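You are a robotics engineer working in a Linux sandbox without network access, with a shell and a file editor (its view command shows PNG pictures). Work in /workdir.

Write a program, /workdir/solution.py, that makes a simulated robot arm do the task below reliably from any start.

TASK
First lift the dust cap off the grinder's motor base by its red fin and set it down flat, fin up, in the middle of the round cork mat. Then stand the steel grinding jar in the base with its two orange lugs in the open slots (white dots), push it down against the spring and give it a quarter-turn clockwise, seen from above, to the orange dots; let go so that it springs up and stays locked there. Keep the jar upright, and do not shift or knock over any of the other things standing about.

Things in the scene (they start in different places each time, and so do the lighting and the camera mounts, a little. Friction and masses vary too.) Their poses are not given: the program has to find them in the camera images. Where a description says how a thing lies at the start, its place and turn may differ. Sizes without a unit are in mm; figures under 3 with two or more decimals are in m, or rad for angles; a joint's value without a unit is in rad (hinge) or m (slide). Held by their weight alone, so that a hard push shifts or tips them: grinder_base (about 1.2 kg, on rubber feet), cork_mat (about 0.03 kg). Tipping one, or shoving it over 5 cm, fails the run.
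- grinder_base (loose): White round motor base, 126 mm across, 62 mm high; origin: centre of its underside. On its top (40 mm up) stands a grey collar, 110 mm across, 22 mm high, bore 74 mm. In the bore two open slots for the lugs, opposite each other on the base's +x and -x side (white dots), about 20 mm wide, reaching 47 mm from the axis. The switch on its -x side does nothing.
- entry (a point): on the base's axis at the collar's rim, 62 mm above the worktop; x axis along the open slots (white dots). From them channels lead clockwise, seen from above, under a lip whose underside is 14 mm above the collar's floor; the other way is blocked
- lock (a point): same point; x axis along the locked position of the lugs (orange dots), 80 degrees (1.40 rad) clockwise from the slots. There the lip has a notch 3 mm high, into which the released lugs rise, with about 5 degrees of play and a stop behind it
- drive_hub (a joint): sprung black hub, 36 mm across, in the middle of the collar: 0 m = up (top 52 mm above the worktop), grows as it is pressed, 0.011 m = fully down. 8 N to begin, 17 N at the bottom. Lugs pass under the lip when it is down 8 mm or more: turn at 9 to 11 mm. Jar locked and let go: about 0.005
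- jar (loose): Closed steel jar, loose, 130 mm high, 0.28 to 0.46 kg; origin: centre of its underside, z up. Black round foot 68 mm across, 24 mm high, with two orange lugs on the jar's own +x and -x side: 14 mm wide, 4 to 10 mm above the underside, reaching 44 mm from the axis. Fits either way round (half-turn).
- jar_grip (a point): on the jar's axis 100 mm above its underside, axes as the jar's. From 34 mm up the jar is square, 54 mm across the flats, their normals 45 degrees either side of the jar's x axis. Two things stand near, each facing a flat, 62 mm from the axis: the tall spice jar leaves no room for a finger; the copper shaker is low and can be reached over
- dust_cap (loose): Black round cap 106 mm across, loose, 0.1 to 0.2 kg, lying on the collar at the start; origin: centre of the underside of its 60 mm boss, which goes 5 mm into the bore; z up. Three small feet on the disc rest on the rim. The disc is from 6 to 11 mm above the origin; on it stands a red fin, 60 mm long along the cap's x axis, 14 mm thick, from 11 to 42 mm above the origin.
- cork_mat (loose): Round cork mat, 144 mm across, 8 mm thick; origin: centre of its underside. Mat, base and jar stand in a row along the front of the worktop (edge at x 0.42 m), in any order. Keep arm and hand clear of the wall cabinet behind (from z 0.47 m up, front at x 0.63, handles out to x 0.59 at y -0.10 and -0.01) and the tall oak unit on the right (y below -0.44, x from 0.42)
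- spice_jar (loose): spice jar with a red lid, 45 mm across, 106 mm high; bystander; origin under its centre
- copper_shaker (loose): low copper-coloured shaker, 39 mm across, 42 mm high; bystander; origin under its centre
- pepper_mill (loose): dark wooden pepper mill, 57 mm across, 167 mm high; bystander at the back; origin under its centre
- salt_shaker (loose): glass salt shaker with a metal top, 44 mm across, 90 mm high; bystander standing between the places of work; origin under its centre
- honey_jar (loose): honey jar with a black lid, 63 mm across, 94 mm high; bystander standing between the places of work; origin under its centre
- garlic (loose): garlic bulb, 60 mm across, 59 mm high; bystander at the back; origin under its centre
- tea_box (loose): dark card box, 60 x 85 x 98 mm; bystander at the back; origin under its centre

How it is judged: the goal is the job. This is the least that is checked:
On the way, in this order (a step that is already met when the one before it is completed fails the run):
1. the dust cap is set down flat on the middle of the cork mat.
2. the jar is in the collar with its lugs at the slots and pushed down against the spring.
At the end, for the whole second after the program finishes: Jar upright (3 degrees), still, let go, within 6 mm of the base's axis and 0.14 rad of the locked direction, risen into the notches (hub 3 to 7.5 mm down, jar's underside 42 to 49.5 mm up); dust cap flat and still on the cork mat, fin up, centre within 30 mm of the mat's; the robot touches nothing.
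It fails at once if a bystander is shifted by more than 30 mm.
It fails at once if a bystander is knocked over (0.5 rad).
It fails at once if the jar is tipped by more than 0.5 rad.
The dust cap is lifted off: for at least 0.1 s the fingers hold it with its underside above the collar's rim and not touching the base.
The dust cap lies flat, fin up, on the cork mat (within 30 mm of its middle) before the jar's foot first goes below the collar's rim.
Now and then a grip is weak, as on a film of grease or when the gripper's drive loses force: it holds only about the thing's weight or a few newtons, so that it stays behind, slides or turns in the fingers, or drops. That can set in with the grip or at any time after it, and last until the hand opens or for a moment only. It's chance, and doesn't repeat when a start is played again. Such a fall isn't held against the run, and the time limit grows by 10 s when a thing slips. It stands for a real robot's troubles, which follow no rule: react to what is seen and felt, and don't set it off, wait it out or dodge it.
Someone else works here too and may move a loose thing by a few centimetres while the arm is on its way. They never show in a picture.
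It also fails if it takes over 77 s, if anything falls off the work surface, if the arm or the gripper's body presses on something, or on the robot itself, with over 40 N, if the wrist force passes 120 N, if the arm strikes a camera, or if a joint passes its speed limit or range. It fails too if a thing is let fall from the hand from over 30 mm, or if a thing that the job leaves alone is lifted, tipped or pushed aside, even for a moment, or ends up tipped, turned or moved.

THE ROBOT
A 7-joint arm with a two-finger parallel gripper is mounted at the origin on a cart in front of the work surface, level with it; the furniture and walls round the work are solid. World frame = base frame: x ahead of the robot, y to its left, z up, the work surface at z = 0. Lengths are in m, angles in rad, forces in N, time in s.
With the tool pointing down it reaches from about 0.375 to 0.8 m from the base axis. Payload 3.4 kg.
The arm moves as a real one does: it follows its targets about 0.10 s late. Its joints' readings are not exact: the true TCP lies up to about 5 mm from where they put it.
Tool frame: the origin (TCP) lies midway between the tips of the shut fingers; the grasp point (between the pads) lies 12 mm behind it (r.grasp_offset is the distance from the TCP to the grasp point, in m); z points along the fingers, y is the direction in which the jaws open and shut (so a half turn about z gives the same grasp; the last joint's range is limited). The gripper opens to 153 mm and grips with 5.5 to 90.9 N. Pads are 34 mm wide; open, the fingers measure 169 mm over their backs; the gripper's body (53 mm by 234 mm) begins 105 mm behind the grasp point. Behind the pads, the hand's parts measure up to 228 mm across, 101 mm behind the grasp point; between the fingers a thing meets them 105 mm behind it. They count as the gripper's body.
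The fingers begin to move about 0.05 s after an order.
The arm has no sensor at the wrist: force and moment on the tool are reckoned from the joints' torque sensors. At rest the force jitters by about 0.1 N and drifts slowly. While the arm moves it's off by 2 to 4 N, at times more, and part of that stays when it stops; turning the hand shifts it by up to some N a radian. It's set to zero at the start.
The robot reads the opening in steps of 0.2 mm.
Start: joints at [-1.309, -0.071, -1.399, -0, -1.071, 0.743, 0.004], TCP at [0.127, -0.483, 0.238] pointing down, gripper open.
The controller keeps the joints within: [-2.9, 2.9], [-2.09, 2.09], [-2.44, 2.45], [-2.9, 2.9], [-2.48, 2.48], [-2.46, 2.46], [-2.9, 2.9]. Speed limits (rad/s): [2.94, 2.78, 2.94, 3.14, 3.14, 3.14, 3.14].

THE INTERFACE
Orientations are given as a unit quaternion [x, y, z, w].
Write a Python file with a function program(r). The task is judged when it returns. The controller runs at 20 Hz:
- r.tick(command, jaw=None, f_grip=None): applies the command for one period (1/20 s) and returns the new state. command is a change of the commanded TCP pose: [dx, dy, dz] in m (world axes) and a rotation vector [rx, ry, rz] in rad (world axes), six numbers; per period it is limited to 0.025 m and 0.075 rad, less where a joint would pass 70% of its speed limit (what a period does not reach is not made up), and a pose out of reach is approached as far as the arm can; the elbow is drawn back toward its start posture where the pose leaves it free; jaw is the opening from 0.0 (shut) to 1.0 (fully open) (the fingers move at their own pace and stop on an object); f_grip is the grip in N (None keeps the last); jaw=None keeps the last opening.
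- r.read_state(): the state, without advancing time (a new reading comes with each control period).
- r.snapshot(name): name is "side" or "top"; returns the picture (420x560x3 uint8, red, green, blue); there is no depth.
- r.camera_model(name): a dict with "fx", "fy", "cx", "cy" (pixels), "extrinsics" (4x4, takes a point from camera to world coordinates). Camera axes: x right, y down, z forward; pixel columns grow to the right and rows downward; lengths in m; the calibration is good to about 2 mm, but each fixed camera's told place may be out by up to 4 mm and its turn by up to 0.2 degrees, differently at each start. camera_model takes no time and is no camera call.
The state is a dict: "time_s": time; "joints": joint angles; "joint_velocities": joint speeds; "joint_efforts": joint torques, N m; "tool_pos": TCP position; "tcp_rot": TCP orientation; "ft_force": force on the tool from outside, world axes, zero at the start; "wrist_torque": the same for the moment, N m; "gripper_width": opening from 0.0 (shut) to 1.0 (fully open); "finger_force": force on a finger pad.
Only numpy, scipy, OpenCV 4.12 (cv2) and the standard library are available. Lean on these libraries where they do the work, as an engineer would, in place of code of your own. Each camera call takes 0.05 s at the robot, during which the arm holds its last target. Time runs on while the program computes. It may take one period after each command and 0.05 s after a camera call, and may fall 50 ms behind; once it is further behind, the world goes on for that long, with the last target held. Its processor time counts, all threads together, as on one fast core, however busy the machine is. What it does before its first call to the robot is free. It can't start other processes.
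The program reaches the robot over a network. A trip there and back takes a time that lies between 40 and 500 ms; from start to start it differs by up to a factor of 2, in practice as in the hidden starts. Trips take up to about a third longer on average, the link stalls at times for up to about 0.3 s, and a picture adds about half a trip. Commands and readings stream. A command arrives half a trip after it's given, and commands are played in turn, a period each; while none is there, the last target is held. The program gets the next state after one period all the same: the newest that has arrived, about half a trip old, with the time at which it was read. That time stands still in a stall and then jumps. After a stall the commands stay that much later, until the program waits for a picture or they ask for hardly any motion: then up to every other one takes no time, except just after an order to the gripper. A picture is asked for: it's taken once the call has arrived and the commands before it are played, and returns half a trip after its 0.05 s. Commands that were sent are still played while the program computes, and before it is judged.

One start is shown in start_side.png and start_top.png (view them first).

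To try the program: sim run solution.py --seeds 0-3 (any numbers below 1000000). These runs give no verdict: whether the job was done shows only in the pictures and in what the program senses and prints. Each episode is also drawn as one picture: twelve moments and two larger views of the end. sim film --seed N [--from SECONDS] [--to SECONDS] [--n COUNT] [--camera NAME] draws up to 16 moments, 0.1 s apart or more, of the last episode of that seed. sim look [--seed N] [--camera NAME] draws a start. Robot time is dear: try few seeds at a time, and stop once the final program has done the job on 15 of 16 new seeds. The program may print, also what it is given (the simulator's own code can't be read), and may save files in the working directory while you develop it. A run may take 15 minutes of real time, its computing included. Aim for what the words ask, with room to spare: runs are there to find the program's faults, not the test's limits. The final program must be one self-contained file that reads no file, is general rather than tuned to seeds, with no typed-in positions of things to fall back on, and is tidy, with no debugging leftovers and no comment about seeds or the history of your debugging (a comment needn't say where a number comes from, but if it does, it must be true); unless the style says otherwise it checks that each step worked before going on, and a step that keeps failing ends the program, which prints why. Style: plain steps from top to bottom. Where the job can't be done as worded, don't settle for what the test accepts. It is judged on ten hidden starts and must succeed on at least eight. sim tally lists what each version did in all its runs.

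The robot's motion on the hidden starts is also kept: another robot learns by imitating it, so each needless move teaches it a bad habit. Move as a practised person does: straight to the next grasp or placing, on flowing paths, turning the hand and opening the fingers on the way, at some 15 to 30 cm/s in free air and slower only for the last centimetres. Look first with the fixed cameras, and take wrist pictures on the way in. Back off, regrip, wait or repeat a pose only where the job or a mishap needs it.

View /workdir/start_side.png

View /workdir/start_top.png

```bash
cd /workdir; ls -la; sim --help; sim run --help; sim look --help; sim film --help; nproc; python3 -c "import cv2,scipy;print(cv2.__version__,scipy.__version__)"
```

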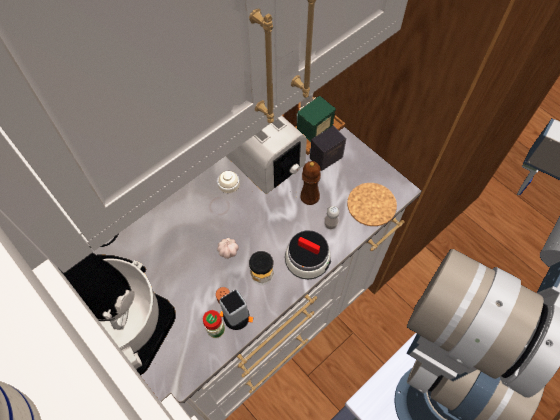

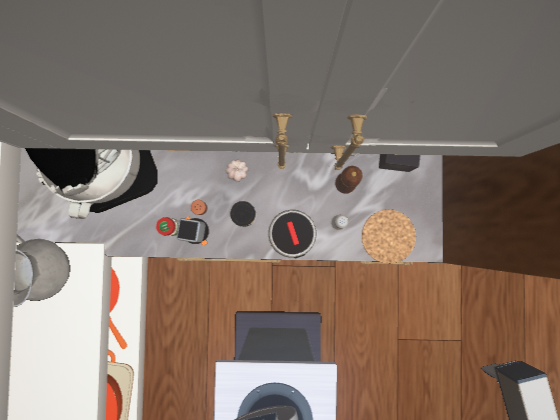

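```text
total 620
drwxr-xr-x  3 agent agent   4096 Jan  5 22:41 .
drwxr-xr-x 23 root  root    4096 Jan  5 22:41 ..
drwxr-xr-x  2 agent agent   4096 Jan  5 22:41 pics
-rw-r--r--  1 agent agent 375291 Jan  1  1970 start_side.png
-rw-r--r--  1 agent agent 243628 Jan  1  1970 start_top.png
usage: sim [-h] {run,look,film,tally} ...

positional arguments:
  {run,look,film,tally}

options:
  -h, --help            show this help message and exit
usage: sim run [-h] [--seeds SEEDS] [--film] program

positional arguments:
  program

options:
  -h, --help     show this help message and exit
  --seeds SEEDS
  --film
usage: sim look [-h] [--seed SEED] [--camera CAMERA]

options:
  -h, --help       show this help message and exit
  --seed SEED
  --camera CAMERA
usage: sim film [-h] [--seed SEED] [--from START] [--to STOP] [--n N]
                [--camera CAMERA]

options:
  -h, --help       show this help message and exit
  --seed SEED
  --from START
  --to STOP
  --n N
  --camera CAMERA
4
4.12.0 1.16.1
```

```bash
cd /workdir; mkdir -p data; cat > grab.py <<'E'
import numpy as np, pickle, time, os
def program(r):
    s=r.read_state(); print(s, r.grasp_offset, [a for a in dir(r) if not a.startswith('_')])
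    d={}
    for n in ('top','side'):
        d[n]=(r.snapshot(n), r.camera_model(n)); print(r.read_state()['time_s'], d[n][1])
    d['top2']=r.snapshot('top')
    k=int(abs(np.array(d['top'][1]['extrinsics'])[0,3])*1e7)
    pickle.dump(d,open('data/s_%d.pkl'%k,'wb')); print(k)
E
time sim run grab.py --seeds 0-3; ls data pics; sim look --seed 5; sim tally
```

```text
seed 0: ran (1.7 s)
  peaks (forces smoothed over 0.04 s; joint_speed as a share of its limit): {'wrist_N': 0.04, 'joint_speed': 0.0}
  printed:
    {'time_s': 0.0, 'joints': array([-1.30930148e+00, -7.04812312e-02, -1.39952330e+00,  8.18694801e-05,
           -1.07124223e+00,  7.42784910e-01,  3.70237346e-03]), 'joint_velocities': array([-0.0029462 , -0.00115315, -0.00236101, -0.00021474,  0.00170815,
            0.00479583,  0.00016458]), 'joint_efforts': array([-1.87255078e-02, -3.71162537e+01,  4.12733360e+01, -1.43300994e+00,
            3.29524767e+00, -1.84595595e-02,  1.85529526e-02]), 'tool_pos': array([ 0.12738314, -0.48302075,  0.23782409]), 'tcp_rot': array([ 6.10341705e-01,  7.92137903e-01,  4.80006779e-04, -5.62342166e-04]), 'ft_force': array([0., 0., 0.]), 'wrist_torque': array([-0.00272315, -0.00176144, -0.00409605]), 'finger_force': 0.0, 'gripper_width': 1.0004316546762588} 0.0115 ['PlanningError', 'camera_model', 'grasp_offset', 'read_state', 'snapshot', 'tick']
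    0.1083 {'fx': 531.1452731072665, 'fy': 531.1452731072665, 'cx': 281.16221515775413, 'cy': 204.55898645959164, 'extrinsics': array([[ 0.00409341, -0.99572892,  0.09223432,  0.46455938],
           [-0.99998986, -0.00424924, -0.00149321, -0.00213569],
           [ 0.00187876, -0.09222727, -0.99573621,  1.39500033],
           [ 0.        ,  0.        ,  0.        ,  1.        ]])}
    0.2333 {'fx': 523.8281883166791, 'fy': 523.8281883166791, 'cx': 274.3100768507183, 'cy': 220.66919682424853, 'extrinsics': array([[-0.6797934 , -0.64354431,  0.35175509,  0.07645447],
           [-0.73335886,  0.6017672 , -0.31632422,  0.40694075],
           [-0.00810602, -0.47299783, -0.8810263 ,  1.31439806],
           [ 0.        ,  0.        ,  0.        ,  1.        ]])}
    4645593
seed 1: ran (1.65 s)
  peaks (forces smoothed over 0.04 s; joint_speed as a share of its limit): {'wrist_N': 0.04, 'joint_speed': 0.0}
  printed:
    {'time_s': 0.0, 'joints': array([-1.30929998e+00, -7.04798489e-02, -1.39952540e+00,  8.03681228e-05,
           -1.07124181e+00,  7.42788900e-01,  3.69939218e-03]), 'joint_velocities': array([-0.0025371 , -0.00011417,  0.00297655,  0.00220551,  0.00205933,
            0.00267226,  0.00096609]), 'joint_efforts': array([-1.60156818e-02, -3.70960900e+01,  4.12830294e+01, -1.40900734e+00,
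            3.31320922e+00, -1.07152942e-02,  1.82372436e-02]), 'tool_pos': array([ 0.1273826 , -0.48301864,  0.23782236]), 'tcp_rot': array([ 6.10340068e-01,  7.92139161e-01,  4.81569214e-04, -5.65584354e-04]), 'ft_force': array([0., 0., 0.]), 'wrist_torque': array([ 0.00404203, -0.00924797,  0.00273611]), 'finger_force': 0.0, 'gripper_width': 1.0004316546762588} 0.0115 ['PlanningError', 'camera_model', 'grasp_offset', 'read_state', 'snapshot', 'tick']
    0.1 {'fx': 531.1452731072665, 'fy': 531.1452731072665, 'cx': 281.16221515775413, 'cy': 204.55898645959164, 'extrinsics': array([[-0.01935233, -0.99753083,  0.06751092,  0.46680917],
           [-0.9997911 ,  0.01886359, -0.00786938, -0.01358125],
           [ 0.00657645, -0.06764911, -0.9976875 ,  1.39210457],
           [ 0.        ,  0.        ,  0.        ,  1.        ]])}
    0.225 {'fx': 523.8281883166791, 'fy': 523.8281883166791, 'cx': 274.3100768507183, 'cy': 220.66919682424853, 'extrinsics': array([[-0.69843285, -0.63417705,  0.3316791 ,  0.09398098],
           [-0.71566757,  0.62108465, -0.31948988,  0.41214025],
           [-0.00338765, -0.4605142 , -0.88764587,  1.33736027],
           [ 0.        ,  0.        ,  0.        ,  1.        ]])}
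    4668091
seed 2: ran (1.77 s)
  peaks (forces smoothed over 0.04 s; joint_speed as a share of its limit): {'wrist_N': 0.04, 'joint_speed': 0.0}
  printed:
    {'time_s': 0.0, 'joints': array([-1.30929795e+00, -7.04797972e-02, -1.39952443e+00,  8.17288261e-05,
           -1.07124345e+00,  7.42790110e-01,  3.70039738e-03]), 'joint_velocities': array([ 0.00159542,  0.00100206,  0.00163253, -0.00225431,  0.00171397,
            0.00124477,  0.00010129]), 'joint_efforts': array([-1.90892683e-02, -3.71145980e+01,  4.12528932e+01, -1.43322988e+00,
            3.30077173e+00, -1.70910793e-02, -3.25725392e-03]), 'tool_pos': array([ 0.12738399, -0.48301736,  0.23782268]), 'tcp_rot': array([ 6.10339532e-01,  7.92139573e-01,  4.82679937e-04, -5.65951555e-04]), 'ft_force': array([0., 0., 0.]), 'wrist_torque': array([ 0.00101797,  0.00531082, -0.00289247]), 'finger_force': 0.0, 'gripper_width': 1.0004316546762588} 0.0115 ['PlanningError', 'camera_model', 'grasp_offset', 'read_state', 'snapshot', 'tick']
    0.2083 {'fx': 531.1452731072665, 'fy': 531.1452731072665, 'cx': 281.16221515775413, 'cy': 204.55898645959164, 'extrinsics': array([[-0.02904448, -0.99567513,  0.0882466 ,  0.4513278 ],
           [-0.99956588,  0.02936756,  0.00236476, -0.02014936],
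           [-0.00494612, -0.08813961, -0.99609585,  1.41873904],
           [ 0.        ,  0.        ,  0.        ,  1.        ]])}
    0.325 {'fx': 523.8281883166791, 'fy': 523.8281883166791, 'cx': 274.3100768507183, 'cy': 220.66919682424853, 'extrinsics': array([[-0.66241091, -0.66062276,  0.35325537,  0.09850675],
           [-0.74901137,  0.59280182, -0.29591885,  0.40585551],
           [-0.0139197 , -0.46061216, -0.88749236,  1.33209361],
           [ 0.        ,  0.        ,  0.        ,  1.        ]])}
    4513278
seed 3: ran (1.64 s)
  peaks (forces smoothed over 0.04 s; joint_speed as a share of its limit): {'wrist_N': 0.04, 'joint_speed': 0.0}
  printed:
    {'time_s': 0.0, 'joints': array([-1.30929941e+00, -7.04800686e-02, -1.39952594e+00,  8.15574174e-05,
           -1.07123978e+00,  7.42788105e-01,  3.70087299e-03]), 'joint_velocities': array([ 0.00013509,  0.00155421, -0.00059615, -0.00160293,  0.00035857,
           -0.00115355, -0.00026354]), 'joint_efforts': array([ 1.38212142e-03, -3.71059874e+01,  4.12634205e+01, -1.45164442e+00,
            3.30024751e+00, -5.38757420e-03,  2.24454896e-02]), 'tool_pos': array([ 0.12738371, -0.48301947,  0.23782237]), 'tcp_rot': array([ 6.10340317e-01,  7.92138970e-01,  4.81265472e-04, -5.64237998e-04]), 'ft_force': array([0., 0., 0.]), 'wrist_torque': array([-0.00269014, -0.00373979, -0.00571878]), 'finger_force': 0.0, 'gripper_width': 1.0004316546762588} 0.0115 ['PlanningError', 'camera_model', 'grasp_offset', 'read_state', 'snapshot', 'tick']
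    0.1 {'fx': 531.1452731072665, 'fy': 531.1452731072665, 'cx': 281.16221515775413, 'cy': 204.55898645959164, 'extrinsics': array([[-0.0125694 , -0.99708582,  0.07524545,  0.46681083],
           [-0.99991027,  0.01288229,  0.00367423, -0.02069999],
           [-0.00463286, -0.07519252, -0.99715827,  1.41407786],
           [ 0.        ,  0.        ,  0.        ,  1.        ]])}
    0.2167 {'fx': 523.8281883166791, 'fy': 523.8281883166791, 'cx': 274.3100768507183, 'cy': 220.66919682424853, 'extrinsics': array([[-0.61334841, -0.70440999,  0.35722582,  0.07611312],
           [-0.78966465,  0.53817465, -0.29461464,  0.40250574],
           [ 0.01527962, -0.46279002, -0.88633624,  1.32844083],
           [ 0.        ,  0.        ,  0.        ,  1.        ]])}
    4668108
4 run
data:
s_4513278.pkl
s_4645593.pkl
s_4668091.pkl
s_4668108.pkl

pics:
picture: /workdir/pics/look_1.png
version 1, grab.py: 4 runs, on seeds 0-3; peak wrist force 0 N, highest fall 0 mm, largest shift of a thing to be left alone 1 mm
The program as it stands hasn't run.

real	0m9.207s
user	0m0.030s
sys	0m0.010s
```

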